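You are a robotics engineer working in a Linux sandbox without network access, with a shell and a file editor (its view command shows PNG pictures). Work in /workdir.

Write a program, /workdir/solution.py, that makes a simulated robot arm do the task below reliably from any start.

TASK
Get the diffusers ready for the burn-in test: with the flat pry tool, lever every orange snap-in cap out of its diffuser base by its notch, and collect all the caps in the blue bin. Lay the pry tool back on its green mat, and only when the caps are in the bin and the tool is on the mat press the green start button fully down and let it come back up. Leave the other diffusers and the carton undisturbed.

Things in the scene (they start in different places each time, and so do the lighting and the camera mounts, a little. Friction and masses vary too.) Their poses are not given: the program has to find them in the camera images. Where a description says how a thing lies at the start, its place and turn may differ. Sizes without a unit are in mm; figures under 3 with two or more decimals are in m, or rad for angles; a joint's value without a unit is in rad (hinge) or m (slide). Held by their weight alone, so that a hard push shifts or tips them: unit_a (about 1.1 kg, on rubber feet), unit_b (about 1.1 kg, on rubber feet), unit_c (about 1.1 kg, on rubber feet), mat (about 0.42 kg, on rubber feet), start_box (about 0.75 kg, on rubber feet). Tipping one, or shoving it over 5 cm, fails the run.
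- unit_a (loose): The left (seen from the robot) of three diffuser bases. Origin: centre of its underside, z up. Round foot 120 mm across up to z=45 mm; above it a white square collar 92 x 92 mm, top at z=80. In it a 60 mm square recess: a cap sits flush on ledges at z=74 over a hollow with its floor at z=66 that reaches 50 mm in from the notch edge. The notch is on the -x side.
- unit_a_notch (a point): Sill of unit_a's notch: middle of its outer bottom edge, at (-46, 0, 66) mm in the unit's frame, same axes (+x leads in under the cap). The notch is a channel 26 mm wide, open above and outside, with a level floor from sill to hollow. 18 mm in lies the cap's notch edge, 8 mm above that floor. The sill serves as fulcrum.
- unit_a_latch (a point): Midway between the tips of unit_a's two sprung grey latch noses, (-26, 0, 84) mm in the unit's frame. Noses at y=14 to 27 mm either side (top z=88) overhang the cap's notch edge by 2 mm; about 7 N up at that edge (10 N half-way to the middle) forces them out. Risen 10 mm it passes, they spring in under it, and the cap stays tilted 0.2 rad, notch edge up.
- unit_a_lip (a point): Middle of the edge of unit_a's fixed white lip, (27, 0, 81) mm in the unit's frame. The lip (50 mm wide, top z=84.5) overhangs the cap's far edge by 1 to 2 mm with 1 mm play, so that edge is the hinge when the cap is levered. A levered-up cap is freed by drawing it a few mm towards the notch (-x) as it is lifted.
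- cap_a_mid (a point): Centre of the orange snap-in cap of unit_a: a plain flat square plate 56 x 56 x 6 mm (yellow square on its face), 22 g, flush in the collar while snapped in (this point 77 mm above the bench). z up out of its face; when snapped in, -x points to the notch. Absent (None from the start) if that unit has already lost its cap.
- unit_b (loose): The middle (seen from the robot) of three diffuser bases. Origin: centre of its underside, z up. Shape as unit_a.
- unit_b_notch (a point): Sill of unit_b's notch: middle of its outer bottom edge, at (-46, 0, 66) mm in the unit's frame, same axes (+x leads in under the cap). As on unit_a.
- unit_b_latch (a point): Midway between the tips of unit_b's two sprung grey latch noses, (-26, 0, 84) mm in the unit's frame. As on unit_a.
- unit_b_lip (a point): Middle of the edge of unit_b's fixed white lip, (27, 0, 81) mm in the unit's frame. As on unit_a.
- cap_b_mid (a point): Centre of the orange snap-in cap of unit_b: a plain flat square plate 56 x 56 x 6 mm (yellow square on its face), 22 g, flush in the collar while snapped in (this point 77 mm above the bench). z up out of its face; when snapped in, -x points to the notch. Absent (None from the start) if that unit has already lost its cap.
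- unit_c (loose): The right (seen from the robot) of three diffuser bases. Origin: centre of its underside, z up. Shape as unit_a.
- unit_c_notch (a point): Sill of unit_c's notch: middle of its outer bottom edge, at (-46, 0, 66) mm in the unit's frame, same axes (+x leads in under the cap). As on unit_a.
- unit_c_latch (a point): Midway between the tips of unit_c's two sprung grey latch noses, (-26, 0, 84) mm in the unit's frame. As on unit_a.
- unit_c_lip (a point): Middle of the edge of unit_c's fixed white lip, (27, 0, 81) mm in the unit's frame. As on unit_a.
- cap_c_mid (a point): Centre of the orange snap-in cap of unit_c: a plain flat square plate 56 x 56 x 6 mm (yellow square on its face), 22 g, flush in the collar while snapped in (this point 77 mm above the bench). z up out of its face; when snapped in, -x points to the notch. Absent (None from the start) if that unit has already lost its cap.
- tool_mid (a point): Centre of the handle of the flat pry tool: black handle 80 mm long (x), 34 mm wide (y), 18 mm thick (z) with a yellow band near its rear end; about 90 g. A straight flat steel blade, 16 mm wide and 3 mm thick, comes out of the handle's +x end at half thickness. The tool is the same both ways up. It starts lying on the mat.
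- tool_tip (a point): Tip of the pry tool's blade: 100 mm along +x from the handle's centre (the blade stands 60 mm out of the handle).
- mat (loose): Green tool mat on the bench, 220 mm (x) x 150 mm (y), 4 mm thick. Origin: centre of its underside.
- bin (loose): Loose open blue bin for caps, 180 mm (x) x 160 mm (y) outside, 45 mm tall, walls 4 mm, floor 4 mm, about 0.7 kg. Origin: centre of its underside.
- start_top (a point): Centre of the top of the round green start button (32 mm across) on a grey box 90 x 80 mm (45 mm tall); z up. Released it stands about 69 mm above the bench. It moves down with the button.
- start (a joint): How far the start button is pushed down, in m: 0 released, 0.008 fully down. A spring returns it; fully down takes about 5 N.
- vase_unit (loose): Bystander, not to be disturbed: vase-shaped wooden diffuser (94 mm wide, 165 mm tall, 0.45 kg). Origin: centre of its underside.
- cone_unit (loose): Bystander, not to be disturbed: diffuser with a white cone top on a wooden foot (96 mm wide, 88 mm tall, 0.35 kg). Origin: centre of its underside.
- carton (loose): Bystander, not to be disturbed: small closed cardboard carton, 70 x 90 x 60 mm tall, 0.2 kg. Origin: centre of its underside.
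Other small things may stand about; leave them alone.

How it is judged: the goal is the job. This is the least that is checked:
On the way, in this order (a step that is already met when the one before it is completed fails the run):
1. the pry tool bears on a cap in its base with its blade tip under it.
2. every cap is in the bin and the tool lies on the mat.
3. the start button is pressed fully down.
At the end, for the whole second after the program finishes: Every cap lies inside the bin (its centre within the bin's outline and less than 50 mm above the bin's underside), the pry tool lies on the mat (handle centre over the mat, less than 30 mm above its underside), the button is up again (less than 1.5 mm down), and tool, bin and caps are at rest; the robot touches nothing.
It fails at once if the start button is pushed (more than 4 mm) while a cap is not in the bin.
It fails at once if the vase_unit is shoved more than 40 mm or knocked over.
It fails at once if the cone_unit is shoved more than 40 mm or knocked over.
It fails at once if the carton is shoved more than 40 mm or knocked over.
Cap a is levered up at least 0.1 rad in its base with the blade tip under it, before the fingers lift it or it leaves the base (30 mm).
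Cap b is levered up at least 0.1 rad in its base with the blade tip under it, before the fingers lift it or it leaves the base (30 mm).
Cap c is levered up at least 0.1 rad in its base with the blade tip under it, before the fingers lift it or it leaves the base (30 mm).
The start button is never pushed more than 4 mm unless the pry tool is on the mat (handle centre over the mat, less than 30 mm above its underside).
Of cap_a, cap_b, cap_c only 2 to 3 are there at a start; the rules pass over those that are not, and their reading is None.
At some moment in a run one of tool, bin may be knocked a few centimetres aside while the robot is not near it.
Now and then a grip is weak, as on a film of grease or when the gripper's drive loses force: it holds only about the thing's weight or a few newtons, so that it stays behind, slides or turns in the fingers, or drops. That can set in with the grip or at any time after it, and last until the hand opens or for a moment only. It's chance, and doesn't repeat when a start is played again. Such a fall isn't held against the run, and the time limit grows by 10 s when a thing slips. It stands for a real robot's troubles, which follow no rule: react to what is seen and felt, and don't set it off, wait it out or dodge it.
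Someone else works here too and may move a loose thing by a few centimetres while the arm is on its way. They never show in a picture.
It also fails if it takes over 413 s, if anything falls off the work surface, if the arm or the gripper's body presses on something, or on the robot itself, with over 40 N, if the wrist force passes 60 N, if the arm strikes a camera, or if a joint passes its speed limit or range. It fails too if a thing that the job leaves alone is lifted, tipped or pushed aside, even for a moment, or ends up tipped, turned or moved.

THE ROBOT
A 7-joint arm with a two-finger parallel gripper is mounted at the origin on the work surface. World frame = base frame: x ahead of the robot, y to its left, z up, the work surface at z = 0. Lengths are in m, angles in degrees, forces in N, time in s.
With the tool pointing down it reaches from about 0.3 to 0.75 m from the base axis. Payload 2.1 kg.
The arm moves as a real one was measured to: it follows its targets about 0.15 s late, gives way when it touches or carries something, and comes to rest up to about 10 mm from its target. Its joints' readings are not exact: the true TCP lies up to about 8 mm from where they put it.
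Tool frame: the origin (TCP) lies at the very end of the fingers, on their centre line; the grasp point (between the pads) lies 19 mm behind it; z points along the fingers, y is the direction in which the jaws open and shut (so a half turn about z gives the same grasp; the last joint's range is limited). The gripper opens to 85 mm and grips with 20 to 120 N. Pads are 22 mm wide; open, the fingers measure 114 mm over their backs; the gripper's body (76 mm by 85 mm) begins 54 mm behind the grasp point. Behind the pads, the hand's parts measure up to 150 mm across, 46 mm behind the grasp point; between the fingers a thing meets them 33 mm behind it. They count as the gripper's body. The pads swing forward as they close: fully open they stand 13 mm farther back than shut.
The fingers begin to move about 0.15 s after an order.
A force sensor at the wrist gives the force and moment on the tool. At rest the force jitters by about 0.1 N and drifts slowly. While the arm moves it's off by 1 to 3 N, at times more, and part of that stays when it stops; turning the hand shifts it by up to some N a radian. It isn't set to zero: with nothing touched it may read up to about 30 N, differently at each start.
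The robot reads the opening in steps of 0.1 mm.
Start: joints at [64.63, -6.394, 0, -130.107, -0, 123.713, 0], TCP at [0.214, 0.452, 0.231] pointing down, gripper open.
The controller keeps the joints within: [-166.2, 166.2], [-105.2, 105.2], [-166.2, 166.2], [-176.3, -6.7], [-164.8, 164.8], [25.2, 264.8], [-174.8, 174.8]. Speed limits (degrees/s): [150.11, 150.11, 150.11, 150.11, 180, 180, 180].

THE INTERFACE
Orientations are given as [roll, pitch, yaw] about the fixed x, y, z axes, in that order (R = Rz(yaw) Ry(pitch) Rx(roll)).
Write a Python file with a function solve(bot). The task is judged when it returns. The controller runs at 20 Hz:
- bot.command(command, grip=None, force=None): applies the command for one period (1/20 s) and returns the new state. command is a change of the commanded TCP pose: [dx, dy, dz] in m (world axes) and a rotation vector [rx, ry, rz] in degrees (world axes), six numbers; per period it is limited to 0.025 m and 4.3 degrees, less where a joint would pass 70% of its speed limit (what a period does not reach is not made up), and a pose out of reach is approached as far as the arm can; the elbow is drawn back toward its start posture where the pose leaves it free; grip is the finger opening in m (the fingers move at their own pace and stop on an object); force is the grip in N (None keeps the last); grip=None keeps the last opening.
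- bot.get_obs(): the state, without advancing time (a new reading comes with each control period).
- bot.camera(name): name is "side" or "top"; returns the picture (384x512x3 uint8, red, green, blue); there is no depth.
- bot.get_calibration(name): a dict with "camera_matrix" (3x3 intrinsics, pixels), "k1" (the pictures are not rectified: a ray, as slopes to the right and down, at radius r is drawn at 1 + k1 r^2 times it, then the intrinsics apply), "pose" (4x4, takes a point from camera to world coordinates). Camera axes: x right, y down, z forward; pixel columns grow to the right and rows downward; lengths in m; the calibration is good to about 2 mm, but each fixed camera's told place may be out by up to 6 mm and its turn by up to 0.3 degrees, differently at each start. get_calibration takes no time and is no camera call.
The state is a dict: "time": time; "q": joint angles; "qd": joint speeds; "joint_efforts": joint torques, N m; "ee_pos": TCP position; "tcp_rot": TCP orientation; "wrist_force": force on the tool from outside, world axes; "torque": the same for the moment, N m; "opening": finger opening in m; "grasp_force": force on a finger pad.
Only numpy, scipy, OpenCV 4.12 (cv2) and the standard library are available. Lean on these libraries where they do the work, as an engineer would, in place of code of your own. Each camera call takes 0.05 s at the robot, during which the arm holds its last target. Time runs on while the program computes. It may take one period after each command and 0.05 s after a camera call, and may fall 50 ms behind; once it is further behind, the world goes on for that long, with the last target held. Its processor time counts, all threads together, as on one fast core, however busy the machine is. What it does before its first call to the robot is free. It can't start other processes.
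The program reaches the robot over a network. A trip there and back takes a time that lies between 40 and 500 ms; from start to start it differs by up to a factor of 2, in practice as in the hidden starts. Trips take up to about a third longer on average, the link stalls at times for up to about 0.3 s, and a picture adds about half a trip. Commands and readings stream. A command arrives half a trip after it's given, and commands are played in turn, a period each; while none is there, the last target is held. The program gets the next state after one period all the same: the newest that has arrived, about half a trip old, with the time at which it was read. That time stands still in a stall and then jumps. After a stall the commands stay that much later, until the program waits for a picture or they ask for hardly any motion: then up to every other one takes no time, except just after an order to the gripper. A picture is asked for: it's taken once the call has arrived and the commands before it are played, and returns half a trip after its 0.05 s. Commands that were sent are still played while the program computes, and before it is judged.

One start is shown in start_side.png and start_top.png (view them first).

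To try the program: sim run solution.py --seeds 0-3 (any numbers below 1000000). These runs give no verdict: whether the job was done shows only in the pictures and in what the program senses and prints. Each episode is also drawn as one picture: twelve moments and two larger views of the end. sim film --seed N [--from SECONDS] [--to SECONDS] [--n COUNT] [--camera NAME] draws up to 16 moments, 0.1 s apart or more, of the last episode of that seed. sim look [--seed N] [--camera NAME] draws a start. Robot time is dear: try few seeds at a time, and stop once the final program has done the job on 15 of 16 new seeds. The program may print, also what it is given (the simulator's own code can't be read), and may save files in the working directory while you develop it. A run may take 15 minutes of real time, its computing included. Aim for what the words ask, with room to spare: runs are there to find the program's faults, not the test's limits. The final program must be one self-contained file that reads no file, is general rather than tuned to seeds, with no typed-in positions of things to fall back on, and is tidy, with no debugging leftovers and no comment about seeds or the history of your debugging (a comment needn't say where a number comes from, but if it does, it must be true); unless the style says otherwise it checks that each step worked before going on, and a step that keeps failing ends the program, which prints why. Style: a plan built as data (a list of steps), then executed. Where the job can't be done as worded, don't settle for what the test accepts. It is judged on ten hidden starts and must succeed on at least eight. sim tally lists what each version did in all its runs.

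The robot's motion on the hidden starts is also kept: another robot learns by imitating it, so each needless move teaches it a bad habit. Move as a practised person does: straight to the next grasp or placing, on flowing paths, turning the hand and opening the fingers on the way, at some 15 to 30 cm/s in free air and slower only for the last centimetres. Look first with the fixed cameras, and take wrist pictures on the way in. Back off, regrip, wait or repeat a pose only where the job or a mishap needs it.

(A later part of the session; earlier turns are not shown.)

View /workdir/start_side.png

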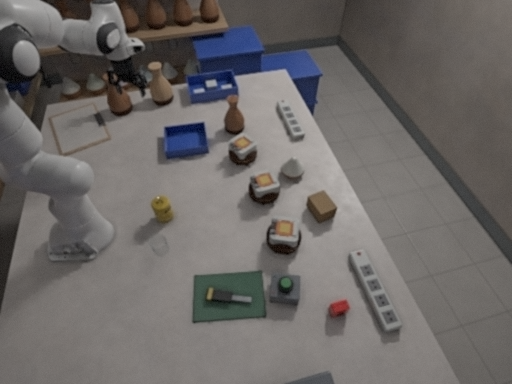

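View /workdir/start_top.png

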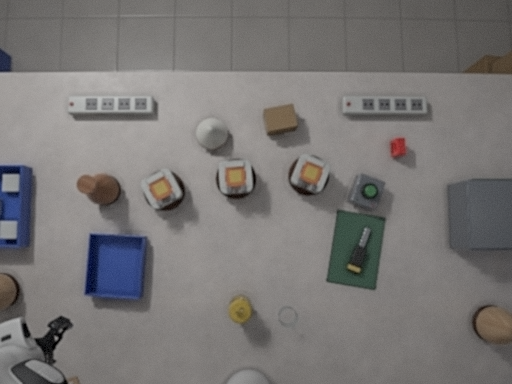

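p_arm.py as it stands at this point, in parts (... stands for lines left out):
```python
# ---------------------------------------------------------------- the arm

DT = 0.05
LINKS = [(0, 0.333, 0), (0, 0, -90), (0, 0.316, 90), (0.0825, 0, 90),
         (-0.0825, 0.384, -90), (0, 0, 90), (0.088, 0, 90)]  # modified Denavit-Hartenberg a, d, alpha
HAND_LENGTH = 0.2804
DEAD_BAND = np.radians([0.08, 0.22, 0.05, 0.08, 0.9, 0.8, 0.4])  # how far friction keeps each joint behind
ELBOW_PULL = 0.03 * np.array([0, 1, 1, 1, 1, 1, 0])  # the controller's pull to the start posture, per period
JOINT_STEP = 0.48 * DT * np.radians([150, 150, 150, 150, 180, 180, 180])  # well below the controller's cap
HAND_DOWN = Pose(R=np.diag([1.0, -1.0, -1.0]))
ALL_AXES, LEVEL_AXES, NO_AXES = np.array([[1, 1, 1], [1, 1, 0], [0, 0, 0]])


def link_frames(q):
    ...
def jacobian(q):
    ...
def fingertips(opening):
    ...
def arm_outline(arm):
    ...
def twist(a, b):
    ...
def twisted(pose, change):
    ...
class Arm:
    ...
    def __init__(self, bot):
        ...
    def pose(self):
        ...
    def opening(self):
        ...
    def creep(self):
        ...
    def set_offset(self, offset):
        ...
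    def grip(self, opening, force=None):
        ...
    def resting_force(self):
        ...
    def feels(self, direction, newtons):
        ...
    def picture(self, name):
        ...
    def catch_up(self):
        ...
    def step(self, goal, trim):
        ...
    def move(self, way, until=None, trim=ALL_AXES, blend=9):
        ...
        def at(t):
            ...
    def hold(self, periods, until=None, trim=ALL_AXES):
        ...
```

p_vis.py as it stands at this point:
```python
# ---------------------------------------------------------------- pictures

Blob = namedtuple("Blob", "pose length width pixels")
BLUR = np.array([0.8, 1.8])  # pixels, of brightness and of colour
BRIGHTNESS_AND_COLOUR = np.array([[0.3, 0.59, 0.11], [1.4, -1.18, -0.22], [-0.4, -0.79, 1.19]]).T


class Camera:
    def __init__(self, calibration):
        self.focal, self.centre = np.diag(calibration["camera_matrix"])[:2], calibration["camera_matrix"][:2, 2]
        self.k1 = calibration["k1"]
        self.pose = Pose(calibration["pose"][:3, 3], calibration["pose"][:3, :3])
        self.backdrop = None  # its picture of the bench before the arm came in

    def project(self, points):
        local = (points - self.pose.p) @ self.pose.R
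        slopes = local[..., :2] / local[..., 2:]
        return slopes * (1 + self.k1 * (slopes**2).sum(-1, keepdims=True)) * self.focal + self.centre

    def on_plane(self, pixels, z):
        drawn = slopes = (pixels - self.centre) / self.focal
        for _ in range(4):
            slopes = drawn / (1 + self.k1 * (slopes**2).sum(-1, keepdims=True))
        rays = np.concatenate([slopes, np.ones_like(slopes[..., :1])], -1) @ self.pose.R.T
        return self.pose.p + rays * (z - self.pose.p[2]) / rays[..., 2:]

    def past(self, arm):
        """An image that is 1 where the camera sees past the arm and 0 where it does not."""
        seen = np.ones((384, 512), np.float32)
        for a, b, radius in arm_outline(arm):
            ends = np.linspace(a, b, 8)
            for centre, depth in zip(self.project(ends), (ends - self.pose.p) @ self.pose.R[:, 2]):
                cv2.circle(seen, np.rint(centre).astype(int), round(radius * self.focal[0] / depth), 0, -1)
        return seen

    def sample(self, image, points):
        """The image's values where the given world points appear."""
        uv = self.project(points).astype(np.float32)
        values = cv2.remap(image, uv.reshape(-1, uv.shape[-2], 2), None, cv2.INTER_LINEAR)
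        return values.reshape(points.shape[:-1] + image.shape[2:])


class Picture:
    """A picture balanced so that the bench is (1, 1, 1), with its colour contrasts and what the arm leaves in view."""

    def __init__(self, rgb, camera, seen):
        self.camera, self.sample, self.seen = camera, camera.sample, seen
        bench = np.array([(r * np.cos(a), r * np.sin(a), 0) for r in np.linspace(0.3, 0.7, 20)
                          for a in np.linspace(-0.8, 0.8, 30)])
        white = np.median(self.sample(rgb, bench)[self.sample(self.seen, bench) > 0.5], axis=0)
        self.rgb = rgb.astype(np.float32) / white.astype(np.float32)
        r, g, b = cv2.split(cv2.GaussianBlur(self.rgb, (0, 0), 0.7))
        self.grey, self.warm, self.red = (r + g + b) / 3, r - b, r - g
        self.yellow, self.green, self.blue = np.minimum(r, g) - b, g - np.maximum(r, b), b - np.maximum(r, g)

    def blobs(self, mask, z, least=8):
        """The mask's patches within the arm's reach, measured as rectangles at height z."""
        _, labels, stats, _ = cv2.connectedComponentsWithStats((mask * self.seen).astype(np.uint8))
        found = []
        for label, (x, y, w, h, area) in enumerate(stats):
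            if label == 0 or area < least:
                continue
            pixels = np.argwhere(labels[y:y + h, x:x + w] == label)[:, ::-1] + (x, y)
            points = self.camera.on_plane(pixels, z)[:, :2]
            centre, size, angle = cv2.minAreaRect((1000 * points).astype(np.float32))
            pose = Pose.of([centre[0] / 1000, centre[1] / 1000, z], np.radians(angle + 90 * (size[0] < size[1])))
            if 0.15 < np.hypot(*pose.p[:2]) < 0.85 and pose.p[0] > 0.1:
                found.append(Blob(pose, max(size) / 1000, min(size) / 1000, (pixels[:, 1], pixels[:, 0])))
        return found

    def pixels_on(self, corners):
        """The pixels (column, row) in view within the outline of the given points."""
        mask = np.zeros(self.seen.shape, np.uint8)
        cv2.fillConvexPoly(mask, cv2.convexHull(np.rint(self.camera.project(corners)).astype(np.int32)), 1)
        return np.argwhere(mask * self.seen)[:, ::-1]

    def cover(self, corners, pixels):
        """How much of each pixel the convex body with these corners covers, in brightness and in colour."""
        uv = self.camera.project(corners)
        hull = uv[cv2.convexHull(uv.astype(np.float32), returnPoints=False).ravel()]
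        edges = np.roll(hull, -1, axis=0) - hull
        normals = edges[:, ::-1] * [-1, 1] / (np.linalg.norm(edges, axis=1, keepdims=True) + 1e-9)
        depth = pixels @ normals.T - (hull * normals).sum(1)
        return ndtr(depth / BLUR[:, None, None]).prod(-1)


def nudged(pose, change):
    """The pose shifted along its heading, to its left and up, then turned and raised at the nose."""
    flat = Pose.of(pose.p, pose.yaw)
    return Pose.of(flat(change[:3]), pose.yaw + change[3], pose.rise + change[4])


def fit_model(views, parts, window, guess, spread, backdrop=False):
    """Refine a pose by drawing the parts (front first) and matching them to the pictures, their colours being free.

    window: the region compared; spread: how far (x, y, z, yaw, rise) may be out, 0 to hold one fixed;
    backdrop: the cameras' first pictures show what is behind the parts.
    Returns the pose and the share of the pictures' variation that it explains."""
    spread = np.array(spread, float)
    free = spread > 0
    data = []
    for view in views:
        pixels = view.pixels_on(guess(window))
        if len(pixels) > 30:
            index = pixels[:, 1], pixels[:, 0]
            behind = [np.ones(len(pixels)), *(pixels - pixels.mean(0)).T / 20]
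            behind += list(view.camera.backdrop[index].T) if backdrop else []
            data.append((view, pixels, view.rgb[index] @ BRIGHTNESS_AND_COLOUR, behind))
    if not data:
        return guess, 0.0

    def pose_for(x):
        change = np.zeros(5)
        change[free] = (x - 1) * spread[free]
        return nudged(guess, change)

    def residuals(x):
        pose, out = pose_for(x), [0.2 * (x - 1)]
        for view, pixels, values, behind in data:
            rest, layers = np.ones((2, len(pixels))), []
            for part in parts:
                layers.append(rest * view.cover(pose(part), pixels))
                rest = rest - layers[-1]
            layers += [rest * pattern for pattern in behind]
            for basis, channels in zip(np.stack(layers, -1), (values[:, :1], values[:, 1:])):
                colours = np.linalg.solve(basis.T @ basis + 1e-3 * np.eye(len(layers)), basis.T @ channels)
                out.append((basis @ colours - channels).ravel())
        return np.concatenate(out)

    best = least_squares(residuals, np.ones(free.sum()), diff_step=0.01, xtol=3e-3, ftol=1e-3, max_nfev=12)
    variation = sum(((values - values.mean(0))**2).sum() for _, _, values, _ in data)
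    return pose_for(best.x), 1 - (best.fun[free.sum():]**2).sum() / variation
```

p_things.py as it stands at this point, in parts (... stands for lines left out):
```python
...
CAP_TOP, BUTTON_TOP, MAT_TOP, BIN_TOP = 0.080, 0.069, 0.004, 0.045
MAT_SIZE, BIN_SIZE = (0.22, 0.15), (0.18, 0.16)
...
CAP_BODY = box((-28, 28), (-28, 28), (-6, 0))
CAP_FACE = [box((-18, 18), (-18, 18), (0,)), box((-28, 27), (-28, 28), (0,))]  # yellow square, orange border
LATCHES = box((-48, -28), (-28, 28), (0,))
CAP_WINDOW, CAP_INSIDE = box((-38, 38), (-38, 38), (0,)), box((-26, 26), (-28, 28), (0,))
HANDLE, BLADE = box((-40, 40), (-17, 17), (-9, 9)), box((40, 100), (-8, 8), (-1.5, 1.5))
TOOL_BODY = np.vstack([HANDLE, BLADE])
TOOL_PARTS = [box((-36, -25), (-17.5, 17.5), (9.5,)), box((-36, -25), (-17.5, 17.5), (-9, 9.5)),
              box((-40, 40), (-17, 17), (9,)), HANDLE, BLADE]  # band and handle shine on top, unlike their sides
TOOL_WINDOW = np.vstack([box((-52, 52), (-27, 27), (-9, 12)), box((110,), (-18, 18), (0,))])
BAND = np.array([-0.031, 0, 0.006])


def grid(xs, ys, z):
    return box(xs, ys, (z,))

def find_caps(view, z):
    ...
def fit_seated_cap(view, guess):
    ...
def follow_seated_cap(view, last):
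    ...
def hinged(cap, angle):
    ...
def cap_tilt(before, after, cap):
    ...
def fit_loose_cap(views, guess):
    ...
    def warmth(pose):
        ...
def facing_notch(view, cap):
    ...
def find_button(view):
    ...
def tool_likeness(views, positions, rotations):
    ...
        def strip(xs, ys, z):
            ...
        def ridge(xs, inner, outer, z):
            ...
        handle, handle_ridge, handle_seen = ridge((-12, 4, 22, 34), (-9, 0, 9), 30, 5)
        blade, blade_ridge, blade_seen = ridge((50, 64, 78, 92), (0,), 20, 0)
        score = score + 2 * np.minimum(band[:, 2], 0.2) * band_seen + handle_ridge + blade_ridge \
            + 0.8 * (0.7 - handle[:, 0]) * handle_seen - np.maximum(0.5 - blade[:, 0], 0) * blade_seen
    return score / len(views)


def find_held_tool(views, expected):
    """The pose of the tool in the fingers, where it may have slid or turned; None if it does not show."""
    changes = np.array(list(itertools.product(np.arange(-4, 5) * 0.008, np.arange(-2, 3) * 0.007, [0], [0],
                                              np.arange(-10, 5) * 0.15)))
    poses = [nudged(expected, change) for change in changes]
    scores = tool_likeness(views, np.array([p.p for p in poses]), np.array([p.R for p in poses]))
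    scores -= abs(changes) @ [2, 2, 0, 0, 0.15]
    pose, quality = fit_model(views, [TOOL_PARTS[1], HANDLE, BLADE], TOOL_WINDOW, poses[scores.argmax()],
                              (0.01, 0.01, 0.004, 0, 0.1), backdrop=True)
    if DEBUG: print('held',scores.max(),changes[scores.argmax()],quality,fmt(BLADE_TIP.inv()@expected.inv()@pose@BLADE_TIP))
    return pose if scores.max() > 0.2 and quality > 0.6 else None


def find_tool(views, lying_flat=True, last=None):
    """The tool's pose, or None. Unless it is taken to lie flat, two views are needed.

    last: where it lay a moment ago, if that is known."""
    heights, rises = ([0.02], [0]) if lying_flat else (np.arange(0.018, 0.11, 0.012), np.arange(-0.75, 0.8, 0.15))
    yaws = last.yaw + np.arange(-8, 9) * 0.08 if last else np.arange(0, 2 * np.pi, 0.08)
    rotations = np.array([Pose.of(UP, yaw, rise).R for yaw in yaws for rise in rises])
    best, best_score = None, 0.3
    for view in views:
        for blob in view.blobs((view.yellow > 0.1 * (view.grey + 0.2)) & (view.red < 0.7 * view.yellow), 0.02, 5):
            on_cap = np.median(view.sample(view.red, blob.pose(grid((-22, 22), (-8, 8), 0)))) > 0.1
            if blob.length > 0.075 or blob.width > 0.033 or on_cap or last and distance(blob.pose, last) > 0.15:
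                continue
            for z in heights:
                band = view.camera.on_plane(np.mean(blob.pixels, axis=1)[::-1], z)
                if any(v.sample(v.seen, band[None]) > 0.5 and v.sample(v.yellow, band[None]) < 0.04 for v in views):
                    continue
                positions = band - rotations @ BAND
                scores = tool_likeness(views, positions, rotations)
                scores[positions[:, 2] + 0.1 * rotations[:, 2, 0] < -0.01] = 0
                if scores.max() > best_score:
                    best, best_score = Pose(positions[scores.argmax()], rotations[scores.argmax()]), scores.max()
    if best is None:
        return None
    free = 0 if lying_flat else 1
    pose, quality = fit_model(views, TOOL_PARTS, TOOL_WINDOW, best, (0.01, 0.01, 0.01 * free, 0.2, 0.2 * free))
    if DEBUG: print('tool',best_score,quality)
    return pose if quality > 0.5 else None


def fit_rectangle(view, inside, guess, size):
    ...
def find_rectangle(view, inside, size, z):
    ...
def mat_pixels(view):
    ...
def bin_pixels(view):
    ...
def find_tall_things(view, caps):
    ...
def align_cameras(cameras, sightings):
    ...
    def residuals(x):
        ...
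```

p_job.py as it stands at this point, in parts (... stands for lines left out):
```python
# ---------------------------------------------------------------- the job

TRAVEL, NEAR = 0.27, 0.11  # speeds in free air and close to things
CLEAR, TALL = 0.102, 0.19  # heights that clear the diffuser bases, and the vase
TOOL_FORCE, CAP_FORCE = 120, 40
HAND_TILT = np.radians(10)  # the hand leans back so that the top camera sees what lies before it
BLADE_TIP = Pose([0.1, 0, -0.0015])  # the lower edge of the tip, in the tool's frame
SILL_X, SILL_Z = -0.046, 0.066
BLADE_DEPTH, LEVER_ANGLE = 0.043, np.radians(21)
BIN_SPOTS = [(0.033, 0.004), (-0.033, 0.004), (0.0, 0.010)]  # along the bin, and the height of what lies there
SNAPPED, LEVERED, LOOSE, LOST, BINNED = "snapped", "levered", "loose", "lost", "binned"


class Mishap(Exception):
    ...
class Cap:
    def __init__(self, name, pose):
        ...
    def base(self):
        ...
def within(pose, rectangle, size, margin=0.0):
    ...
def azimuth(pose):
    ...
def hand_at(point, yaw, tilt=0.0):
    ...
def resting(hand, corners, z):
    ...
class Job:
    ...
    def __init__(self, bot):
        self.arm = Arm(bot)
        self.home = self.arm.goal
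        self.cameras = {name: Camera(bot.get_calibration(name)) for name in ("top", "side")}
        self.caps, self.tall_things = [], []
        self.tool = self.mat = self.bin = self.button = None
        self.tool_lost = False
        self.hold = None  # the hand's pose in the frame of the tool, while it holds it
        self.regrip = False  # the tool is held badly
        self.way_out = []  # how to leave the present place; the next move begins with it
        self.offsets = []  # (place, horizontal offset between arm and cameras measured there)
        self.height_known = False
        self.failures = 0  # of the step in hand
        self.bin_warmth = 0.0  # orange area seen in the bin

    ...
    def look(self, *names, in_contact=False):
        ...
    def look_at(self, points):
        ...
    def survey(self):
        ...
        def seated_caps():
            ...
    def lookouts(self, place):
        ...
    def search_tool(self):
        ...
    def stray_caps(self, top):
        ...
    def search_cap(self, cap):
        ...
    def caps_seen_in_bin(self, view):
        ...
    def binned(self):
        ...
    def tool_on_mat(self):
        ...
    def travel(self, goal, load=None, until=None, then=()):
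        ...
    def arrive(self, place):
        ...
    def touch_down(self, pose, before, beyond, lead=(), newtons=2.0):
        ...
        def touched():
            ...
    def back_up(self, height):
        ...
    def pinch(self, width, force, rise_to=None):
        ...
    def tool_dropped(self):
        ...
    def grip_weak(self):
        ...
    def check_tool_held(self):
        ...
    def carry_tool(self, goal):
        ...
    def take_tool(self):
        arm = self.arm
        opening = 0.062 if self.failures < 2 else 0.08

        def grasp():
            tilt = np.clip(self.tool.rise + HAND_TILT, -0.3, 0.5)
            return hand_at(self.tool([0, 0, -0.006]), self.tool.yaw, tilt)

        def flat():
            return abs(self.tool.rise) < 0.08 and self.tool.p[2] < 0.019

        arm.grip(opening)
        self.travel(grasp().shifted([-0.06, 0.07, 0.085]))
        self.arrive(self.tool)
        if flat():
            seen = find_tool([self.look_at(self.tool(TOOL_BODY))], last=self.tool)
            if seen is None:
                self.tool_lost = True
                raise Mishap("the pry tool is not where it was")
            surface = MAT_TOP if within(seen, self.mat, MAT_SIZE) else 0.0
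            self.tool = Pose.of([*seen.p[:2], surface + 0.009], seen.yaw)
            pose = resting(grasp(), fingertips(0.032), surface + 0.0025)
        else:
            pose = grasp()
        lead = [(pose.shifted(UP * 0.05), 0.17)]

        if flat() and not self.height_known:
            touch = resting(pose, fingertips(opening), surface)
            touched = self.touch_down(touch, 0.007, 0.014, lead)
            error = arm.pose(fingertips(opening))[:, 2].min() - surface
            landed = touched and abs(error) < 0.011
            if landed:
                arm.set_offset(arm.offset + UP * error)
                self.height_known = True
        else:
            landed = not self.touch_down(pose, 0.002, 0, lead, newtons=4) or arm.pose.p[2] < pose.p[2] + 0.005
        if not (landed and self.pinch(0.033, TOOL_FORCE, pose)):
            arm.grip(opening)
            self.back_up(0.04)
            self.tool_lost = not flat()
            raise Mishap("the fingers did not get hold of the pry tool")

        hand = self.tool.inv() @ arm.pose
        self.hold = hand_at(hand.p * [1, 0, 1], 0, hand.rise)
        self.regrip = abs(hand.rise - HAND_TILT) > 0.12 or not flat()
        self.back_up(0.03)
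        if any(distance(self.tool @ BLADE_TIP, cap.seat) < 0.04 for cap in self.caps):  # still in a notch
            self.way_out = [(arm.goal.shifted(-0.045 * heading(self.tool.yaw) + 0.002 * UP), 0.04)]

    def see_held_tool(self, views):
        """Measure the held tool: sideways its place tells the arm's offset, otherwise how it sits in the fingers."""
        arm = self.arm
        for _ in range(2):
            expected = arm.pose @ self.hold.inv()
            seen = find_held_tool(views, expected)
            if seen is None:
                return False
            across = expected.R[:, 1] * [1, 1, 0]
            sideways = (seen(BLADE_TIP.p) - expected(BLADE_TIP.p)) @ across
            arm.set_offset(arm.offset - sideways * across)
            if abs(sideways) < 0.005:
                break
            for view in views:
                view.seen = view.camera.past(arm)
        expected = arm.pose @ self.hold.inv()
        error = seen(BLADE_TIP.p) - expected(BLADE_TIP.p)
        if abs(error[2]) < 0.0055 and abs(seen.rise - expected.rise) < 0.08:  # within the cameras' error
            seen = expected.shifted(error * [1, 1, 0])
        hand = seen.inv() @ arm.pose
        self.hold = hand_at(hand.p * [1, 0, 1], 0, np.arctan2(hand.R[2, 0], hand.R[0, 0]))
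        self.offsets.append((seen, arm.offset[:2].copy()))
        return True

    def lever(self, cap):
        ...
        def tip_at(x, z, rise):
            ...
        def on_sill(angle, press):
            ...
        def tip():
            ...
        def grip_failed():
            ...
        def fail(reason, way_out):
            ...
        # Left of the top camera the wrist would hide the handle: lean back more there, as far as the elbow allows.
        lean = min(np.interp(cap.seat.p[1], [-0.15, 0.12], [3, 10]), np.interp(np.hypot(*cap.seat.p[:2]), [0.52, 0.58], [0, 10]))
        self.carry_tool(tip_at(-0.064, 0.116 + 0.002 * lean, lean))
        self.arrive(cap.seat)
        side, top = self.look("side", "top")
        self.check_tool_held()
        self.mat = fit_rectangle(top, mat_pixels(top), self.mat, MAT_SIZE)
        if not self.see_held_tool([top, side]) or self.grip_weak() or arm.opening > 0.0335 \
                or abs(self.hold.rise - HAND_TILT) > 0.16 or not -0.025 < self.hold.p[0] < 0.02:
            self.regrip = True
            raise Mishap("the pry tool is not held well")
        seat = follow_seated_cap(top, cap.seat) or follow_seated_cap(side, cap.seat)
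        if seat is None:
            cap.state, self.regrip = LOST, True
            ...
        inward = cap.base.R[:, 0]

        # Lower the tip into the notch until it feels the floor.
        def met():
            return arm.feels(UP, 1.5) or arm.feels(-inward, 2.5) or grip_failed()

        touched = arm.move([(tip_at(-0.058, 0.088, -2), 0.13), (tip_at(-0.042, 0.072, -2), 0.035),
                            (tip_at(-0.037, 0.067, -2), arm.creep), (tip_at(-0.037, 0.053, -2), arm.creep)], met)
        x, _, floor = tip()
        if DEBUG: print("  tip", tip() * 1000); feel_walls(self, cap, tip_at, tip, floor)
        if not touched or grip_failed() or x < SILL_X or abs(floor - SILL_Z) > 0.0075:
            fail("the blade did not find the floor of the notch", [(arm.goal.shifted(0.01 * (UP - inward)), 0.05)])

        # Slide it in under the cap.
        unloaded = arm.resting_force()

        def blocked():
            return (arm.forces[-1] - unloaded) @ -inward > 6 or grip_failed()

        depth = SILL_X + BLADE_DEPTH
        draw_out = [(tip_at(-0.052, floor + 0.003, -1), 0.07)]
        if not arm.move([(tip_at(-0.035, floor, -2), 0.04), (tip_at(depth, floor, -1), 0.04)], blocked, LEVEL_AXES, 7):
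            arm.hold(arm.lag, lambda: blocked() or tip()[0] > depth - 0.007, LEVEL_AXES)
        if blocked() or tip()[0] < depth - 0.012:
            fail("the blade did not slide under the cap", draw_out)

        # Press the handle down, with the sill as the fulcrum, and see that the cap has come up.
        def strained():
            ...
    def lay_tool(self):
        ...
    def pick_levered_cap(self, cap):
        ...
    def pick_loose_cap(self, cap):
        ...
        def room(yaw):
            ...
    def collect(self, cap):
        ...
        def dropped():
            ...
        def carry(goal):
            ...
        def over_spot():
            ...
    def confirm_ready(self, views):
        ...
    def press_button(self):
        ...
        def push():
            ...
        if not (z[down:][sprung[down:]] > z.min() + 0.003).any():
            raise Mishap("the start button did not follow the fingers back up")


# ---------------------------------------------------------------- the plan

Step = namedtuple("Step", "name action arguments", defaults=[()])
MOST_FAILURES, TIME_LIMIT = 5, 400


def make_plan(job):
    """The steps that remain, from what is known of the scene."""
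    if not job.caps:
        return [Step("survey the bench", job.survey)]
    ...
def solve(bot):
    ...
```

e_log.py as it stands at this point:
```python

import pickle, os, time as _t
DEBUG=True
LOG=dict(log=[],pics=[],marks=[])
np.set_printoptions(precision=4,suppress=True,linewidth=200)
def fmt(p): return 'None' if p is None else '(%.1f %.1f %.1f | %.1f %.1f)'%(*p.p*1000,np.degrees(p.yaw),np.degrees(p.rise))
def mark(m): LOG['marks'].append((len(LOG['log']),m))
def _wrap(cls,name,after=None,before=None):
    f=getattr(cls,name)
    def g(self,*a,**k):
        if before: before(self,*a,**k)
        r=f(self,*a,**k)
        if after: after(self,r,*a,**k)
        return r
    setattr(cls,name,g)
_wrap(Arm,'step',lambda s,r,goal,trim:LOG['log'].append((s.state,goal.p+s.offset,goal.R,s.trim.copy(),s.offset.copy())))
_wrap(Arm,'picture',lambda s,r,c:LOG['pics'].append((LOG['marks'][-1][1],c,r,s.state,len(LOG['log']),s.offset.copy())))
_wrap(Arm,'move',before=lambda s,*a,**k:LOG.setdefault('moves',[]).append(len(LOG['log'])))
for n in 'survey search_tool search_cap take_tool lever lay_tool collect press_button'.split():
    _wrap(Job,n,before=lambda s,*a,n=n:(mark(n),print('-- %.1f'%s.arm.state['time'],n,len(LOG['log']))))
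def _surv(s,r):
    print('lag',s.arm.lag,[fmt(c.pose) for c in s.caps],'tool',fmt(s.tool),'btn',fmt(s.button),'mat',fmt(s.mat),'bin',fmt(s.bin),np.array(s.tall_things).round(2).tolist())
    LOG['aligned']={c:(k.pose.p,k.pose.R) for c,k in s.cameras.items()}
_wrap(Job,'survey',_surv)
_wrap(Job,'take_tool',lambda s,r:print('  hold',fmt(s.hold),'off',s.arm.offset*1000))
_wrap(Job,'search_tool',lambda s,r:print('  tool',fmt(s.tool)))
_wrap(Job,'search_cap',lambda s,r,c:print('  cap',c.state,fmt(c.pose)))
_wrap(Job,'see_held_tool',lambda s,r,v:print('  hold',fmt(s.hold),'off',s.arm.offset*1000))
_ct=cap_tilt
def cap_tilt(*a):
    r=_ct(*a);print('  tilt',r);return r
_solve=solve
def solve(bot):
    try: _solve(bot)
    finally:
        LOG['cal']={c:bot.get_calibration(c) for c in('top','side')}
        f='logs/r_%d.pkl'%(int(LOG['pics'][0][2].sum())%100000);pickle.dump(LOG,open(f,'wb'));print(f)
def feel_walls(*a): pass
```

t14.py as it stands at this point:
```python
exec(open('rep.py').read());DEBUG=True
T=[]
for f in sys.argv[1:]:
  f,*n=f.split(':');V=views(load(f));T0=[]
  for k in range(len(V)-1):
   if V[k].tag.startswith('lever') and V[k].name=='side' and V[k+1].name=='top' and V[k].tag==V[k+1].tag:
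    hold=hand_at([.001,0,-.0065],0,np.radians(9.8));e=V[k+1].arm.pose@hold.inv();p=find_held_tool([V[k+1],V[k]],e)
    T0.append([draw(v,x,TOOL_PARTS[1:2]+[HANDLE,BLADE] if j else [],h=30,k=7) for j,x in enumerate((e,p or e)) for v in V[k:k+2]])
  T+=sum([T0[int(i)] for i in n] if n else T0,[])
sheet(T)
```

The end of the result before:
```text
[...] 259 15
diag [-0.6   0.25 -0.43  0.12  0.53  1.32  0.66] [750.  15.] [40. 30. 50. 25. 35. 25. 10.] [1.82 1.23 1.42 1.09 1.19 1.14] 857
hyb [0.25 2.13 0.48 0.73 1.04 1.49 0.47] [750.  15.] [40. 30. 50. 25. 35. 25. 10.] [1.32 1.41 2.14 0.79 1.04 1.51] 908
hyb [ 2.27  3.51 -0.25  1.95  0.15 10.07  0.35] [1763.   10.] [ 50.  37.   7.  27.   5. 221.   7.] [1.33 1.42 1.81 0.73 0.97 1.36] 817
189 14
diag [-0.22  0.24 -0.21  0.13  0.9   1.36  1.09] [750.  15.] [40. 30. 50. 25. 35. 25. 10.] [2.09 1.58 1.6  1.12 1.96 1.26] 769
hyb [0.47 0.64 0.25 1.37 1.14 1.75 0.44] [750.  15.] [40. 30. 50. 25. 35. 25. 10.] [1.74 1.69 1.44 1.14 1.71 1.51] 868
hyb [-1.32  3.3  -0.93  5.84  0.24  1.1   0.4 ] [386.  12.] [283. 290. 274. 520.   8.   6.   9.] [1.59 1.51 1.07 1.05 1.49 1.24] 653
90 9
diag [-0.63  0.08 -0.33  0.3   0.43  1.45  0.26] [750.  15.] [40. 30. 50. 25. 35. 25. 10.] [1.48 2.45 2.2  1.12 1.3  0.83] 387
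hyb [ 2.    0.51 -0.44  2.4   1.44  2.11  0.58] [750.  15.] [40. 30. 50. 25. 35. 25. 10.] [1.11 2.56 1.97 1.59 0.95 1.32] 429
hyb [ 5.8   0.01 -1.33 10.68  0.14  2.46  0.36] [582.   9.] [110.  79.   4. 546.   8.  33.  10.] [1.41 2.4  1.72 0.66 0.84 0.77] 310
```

```bash
cd /workdir; python3 - <<'E'
s=open('p_arm.py').read()
s=s.replace("[0.08, 0.22, 0.05, 0.08, 0.9, 0.8, 0.4]","[0.05, 0.22, 0.03, 0.12, 0.85, 1.25, 0.5]")
open('p_arm.py','w').write(s)
s=open('p_vis.py').read()
a=s.index("def fit_model")
s=s[:a]+'''class Match:
    """Compares a model, drawn as convex parts (front first) whose colours are free, with a region of the pictures.

    backdrop: the cameras' first pictures show what is behind the parts."""

    def __init__(self, views, parts, region, backdrop=False):
        self.parts, self.data = parts, []
        for view in views:
            pixels = view.pixels_on(region)
            if len(pixels) > 30:
                index = pixels[:, 1], pixels[:, 0]
                behind = [np.ones(len(pixels)), *(pixels - pixels.mean(0)).T / 20]
                behind += list(view.camera.backdrop[index].T) if backdrop else []
                self.data.append((view, pixels, view.rgb[index] @ BRIGHTNESS_AND_COLOUR, behind))

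    def residuals(self, pose):
        out = [[]]
        for view, pixels, values, behind in self.data:
            rest, layers = np.ones((2, len(pixels))), []
            for part in self.parts:
                layers.append(rest * view.cover(pose(part), pixels))
                rest = rest - layers[-1]
            layers += [rest * pattern for pattern in behind]
            for basis, channels in zip(np.stack(layers, -1), (values[:, :1], values[:, 1:])):
                colours = np.linalg.solve(basis.T @ basis + 1e-3 * np.eye(len(layers)), basis.T @ channels)
                out.append((basis @ colours - channels).ravel())
        return np.concatenate(out)

    def quality(self, pose):
        """The share of the pictures' variation that the model explains at this pose."""
        variation = sum(values.var(0).sum() * len(values) for _, _, values, _ in self.data)
        return 1 - (self.residuals(pose)**2).sum() / variation if self.data else 0.0

    def refine(self, guess, spread):
        """The best pose near guess; spread says how far x, y, z, yaw and rise may be out, 0 to hold one fixed."""
        axes = np.diag(spread)[np.nonzero(spread)]
        best = least_squares(lambda x: np.r_[0.2 * (x - 1), self.residuals(nudged(guess, (x - 1) @ axes))],
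                             np.ones(len(axes)), diff_step=0.01, xtol=3e-3, ftol=1e-3, max_nfev=12)
        return nudged(guess, (best.x - 1) @ axes)


def fit_model(views, parts, window, guess, spread, backdrop=False):
    """The best pose of a model near guess, and its quality."""
    match = Match(views, parts, guess(window), backdrop)
    pose = match.refine(guess, spread)
    return pose, match.quality(pose)


'''
open('p_vis.py','w').write(s)
s=open('p_things.py').read()
a=s.index("def find_held_tool");b=s.index("def find_tool(")
s=s[:a]+'''def find_held_tool(top, side, expected):
    """The pose of the tool in the fingers, where it may have slid or turned; None if it does not show.

    The top view gives its place. The side view, if given, says whether it has turned in the fingers."""
    shifts = grid(range(-30, 31, 5), range(-16, 17, 4), 0) @ Pose.of(UP, expected.yaw).R.T
    scores = tool_likeness([top], expected.p + shifts, np.tile(expected.R, (len(shifts), 1, 1)))
    guess = expected.shifted(shifts[np.argmax(scores - 4 * np.linalg.norm(shifts, axis=1))])
    level, quality = fit_model([top], PLAIN_TOOL, TOOL_WINDOW, guess, (0.01, 0.01, 0, 0, 0), backdrop=True)
    if DEBUG: print('held top %.2f'%quality,fmt(expected.inv()@level))
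    if side is None:
        return level if quality > 0.6 else None

    pose, quality = fit_model([side], TOOL_PARTS, TOOL_WINDOW, level, (0.003, 0, 0.004, 0, 0.1), backdrop=True)
    if DEBUG: print('     side %.2f'%quality,fmt(BLADE_TIP.inv()@level.inv()@pose@BLADE_TIP))
    if quality < 0.9:
        turned = [nudged(level, (0, 0, 0, 0, turn)) for turn in np.arange(-1.4, 0.6, 0.1)]
        match = Match([side], TOOL_PARTS, np.vstack([t(TOOL_WINDOW) for t in turned[::3]]), backdrop=True)
        other = match.refine(max(turned, key=match.quality), (0.01, 0, 0.006, 0, 0.1))
        if DEBUG: print('     scan %.2f %.2f'%(match.quality(pose),match.quality(other)),fmt(BLADE_TIP.inv()@level.inv()@other@BLADE_TIP))
        if 1 - match.quality(other) < 0.8 * (1 - match.quality(pose)):
            pose = other
    if abs((pose(BLADE_TIP.p) - level(BLADE_TIP.p))[2]) < 0.0065 and abs(pose.rise - level.rise) < 0.09:
        return level  # within the cameras' error
    pose, quality = fit_model([top], PLAIN_TOOL, TOOL_WINDOW, pose, (0.005, 0.005, 0, 0, 0), backdrop=True)
    return pose


'''+s[b:]
s=s.replace("TOOL_WINDOW = ","PLAIN_TOOL = [TOOL_PARTS[1], HANDLE, BLADE]\nBLADE_TIP = Pose([0.1, 0, -0.0015])  # the lower edge of the tip\nTOOL_WINDOW = ")
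open('p_things.py','w').write(s)
s=open('p_job.py').read()
s=s.replace("BLADE_TIP = Pose([0.1, 0, -0.0015])  # the lower edge of the tip, in the tool's frame\n","")
s=s.replace("def see_held_tool(self, views):","def see_held_tool(self, top, side):").replace("find_held_tool(views, expected)","find_held_tool(top, side if self.failures < 2 else None, expected)").replace("self.see_held_tool([top, side])","self.see_held_tool(top, side)")
s=s.replace('''            for view in views:
                view.seen = view.camera.past(arm)
        expected = arm.pose @ self.hold.inv()
        error = seen(BLADE_TIP.p) - expected(BLADE_TIP.p)
        if abs(error[2]) < 0.0055 and abs(seen.rise - expected.rise) < 0.08:  # within the cameras' error
            seen = expected.shifted(error * [1, 1, 0])
''','''            top.seen, side.seen = top.camera.past(arm), side.camera.past(arm)
''')
s=s.replace("        if flat() and not self.height_known:","        if flat():").replace("                self.height_known = True\n","").replace("        self.height_known = False\n","").replace("abs(error) < 0.011","abs(error + arm.offset[2]) < 0.012")
s=s.replace("(tip_at(-0.037, 0.053, -2), arm.creep)], met)","(tip_at(-0.037, 0.053, -2), arm.creep)],\n                           met, LEVEL_AXES)")
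s=s.replace('''        if not arm.move([(tip_at(-0.035, floor, -2), 0.04), (tip_at(depth, floor, -1), 0.04)], blocked, LEVEL_AXES, 7):''','''        slide = [(tip_at(-0.034, floor - 0.003, -2), 0.04), (tip_at(depth, floor - 0.002, -1), 0.04)]
        if not arm.move(slide, blocked, LEVEL_AXES, 7):''')
s=s.replace("MOST_FAILURES, TIME_LIMIT = 5","MOST_FAILURES, TIME_LIMIT = 6")
open('p_job.py','w').write(s)
s=open('e_log.py').read().replace("lambda s,r,v:print('  hold'","lambda s,r,*v:print('  hold'");open('e_log.py','w').write(s)
s=open('t14.py').read().replace("find_held_tool([V[k+1],V[k]],e)","find_held_tool(V[k+1],V[k],e);print(V[k].tag,fmt(p and e.inv()@p),round(time.time()-t,2))").replace("    hold=hand_at","    t=time.time();hold=hand_at");open('t14.py','w').write(s)
E
python3 t14.py logs/s1a.pkl:2 logs/r_52332.pkl:3 logs/r_95767.pkl:0:3; cat > t20.py <<'E'
exec(open('rep.py').read())
V=views(load('logs/r_52332.pkl'));k=[i for i,v in enumerate(V) if v.tag=='lever 1130'][0];a,b=V[k-2],V[k]
cap=Pose.of([.5796,.1693,.08],np.radians(22.6));parts=CAP_FACE+[CAP_BODY];sp=(0.003, 0, 0.006, 0, 0.2)
f,q=fit_model([a],parts,CAP_INSIDE,cap,sp);r,q2=fit_model([b],parts,CAP_INSIDE,hinged(f,.12),sp);print(fmt(f),q,fmt(r),q2)
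sheet([draw(a,f,[],(0,0,0),20,10),draw(b,r,[],(0,0,0),20,10),draw(a,f,parts,(0,0,0),20,10),draw(b,r,parts,(0,0,0),20,10)],4,'v3.png')
E
python3 t20.py
```

View /workdir/v2.png

View /workdir/v3.png

```text
held top 0.95 (-2.0 -1.8 0.1 | 0.0 -0.0)
     side 0.92 (1.4 -0.0 9.9 | -0.0 8.0)
lever 189 (-1.9 -1.8 -4.0 | -0.0 8.0) 0.06
held top 0.98 (2.0 2.4 -0.0 | 0.0 0.0)
     side 0.95 (-3.9 0.0 -1.4 | 0.0 -4.5)
lever 375 (2.0 2.4 -0.0 | 0.0 0.0) 0.05
held top 0.97 (-3.1 2.2 0.2 | 0.0 -0.0)
     side 0.96 (-4.3 0.0 -9.6 | -0.0 -7.6)
lever 619 (-2.3 2.7 3.5 | 0.0 -7.6) 0.05
held top 0.94 (-1.1 -2.4 0.2 | -0.0 -0.0)
     side 0.85 (1.9 -0.0 -3.6 | -0.0 -1.3)
     scan 0.76 0.76 (1.7 0.0 -3.5 | 0.0 -1.5)
lever 147 (-1.1 -2.4 0.2 | -0.0 -0.0) 0.11
held top 0.95 (-1.2 -0.2 0.2 | -0.0 0.0)
     side 0.87 (0.4 -0.0 -0.5 | -0.0 -1.7)
     scan 0.77 0.77 (0.3 0.0 -0.5 | -0.0 -2.0)
lever 403 (-1.2 -0.2 0.2 | -0.0 0.0) 0.16
held top 0.94 (1.5 0.6 -0.2 | -0.0 0.0)
     side 0.84 (1.4 -0.0 -6.3 | -0.0 0.1)
     scan 0.71 0.71 (1.6 -0.0 -6.8 | 0.0 -1.1)
lever 865 (1.5 0.6 -0.2 | -0.0 0.0) 0.14
held top 0.96 (2.1 1.7 -0.2 | -0.0 -0.0)
     side 0.93 (-1.2 0.0 0.3 | -0.0 0.7)
lever 1179 (2.1 1.7 -0.2 | -0.0 -0.0) 0.04
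held top 0.97 (2.7 -0.2 -0.3 | -0.0 -0.0)
     side 0.93 (-0.0 0.0 -4.4 | 0.0 -0.1)
lever 1406 (2.7 -0.2 -0.3 | -0.0 -0.0) 0.04
held top 0.96 (2.0 -0.2 -0.2 | -0.0 -0.0)
     side 0.93 (-0.4 0.0 -4.4 | 0.0 0.4)
lever 1736 (2.0 -0.2 -0.2 | -0.0 -0.0) 0.05
held top 0.97 (2.3 -0.2 -0.3 | -0.0 0.0)
     side 0.94 (-0.2 -0.0 -4.1 | -0.0 0.2)
lever 1960 (2.3 -0.2 -0.3 | -0.0 0.0) 0.05
held top 0.93 (-1.3 -5.3 0.2 | -0.0 0.0)
     side 0.93 (0.9 -0.0 1.1 | -0.0 -0.9)
lever 138 (-1.3 -5.3 0.2 | -0.0 0.0) 0.05
held top 0.92 (0.7 -1.8 -0.1 | -0.0 0.0)
     side 0.92 (0.0 0.0 -2.0 | -0.0 -0.1)
lever 436 (0.7 -1.8 -0.1 | -0.0 0.0) 0.04
held top 0.93 (0.4 -1.8 -0.1 | 0.0 -0.0)
     side 0.92 (0.4 -0.0 -0.8 | -0.0 0.2)
lever 641 (0.4 -1.8 -0.1 | 0.0 -0.0) 0.04
held top 0.90 (0.2 -3.1 -0.0 | -0.0 0.0)
     side 0.92 (-1.4 0.0 -11.8 | -0.0 -5.4)
lever 853 (0.7 -2.3 -2.6 | 0.0 -5.4) 0.07
(584.4 171.3 84.1 | 22.6 -8.5) 0.7175393040180602 (588.6 173.0 82.2 | 22.6 -5.4) 0.8236145676308294
```

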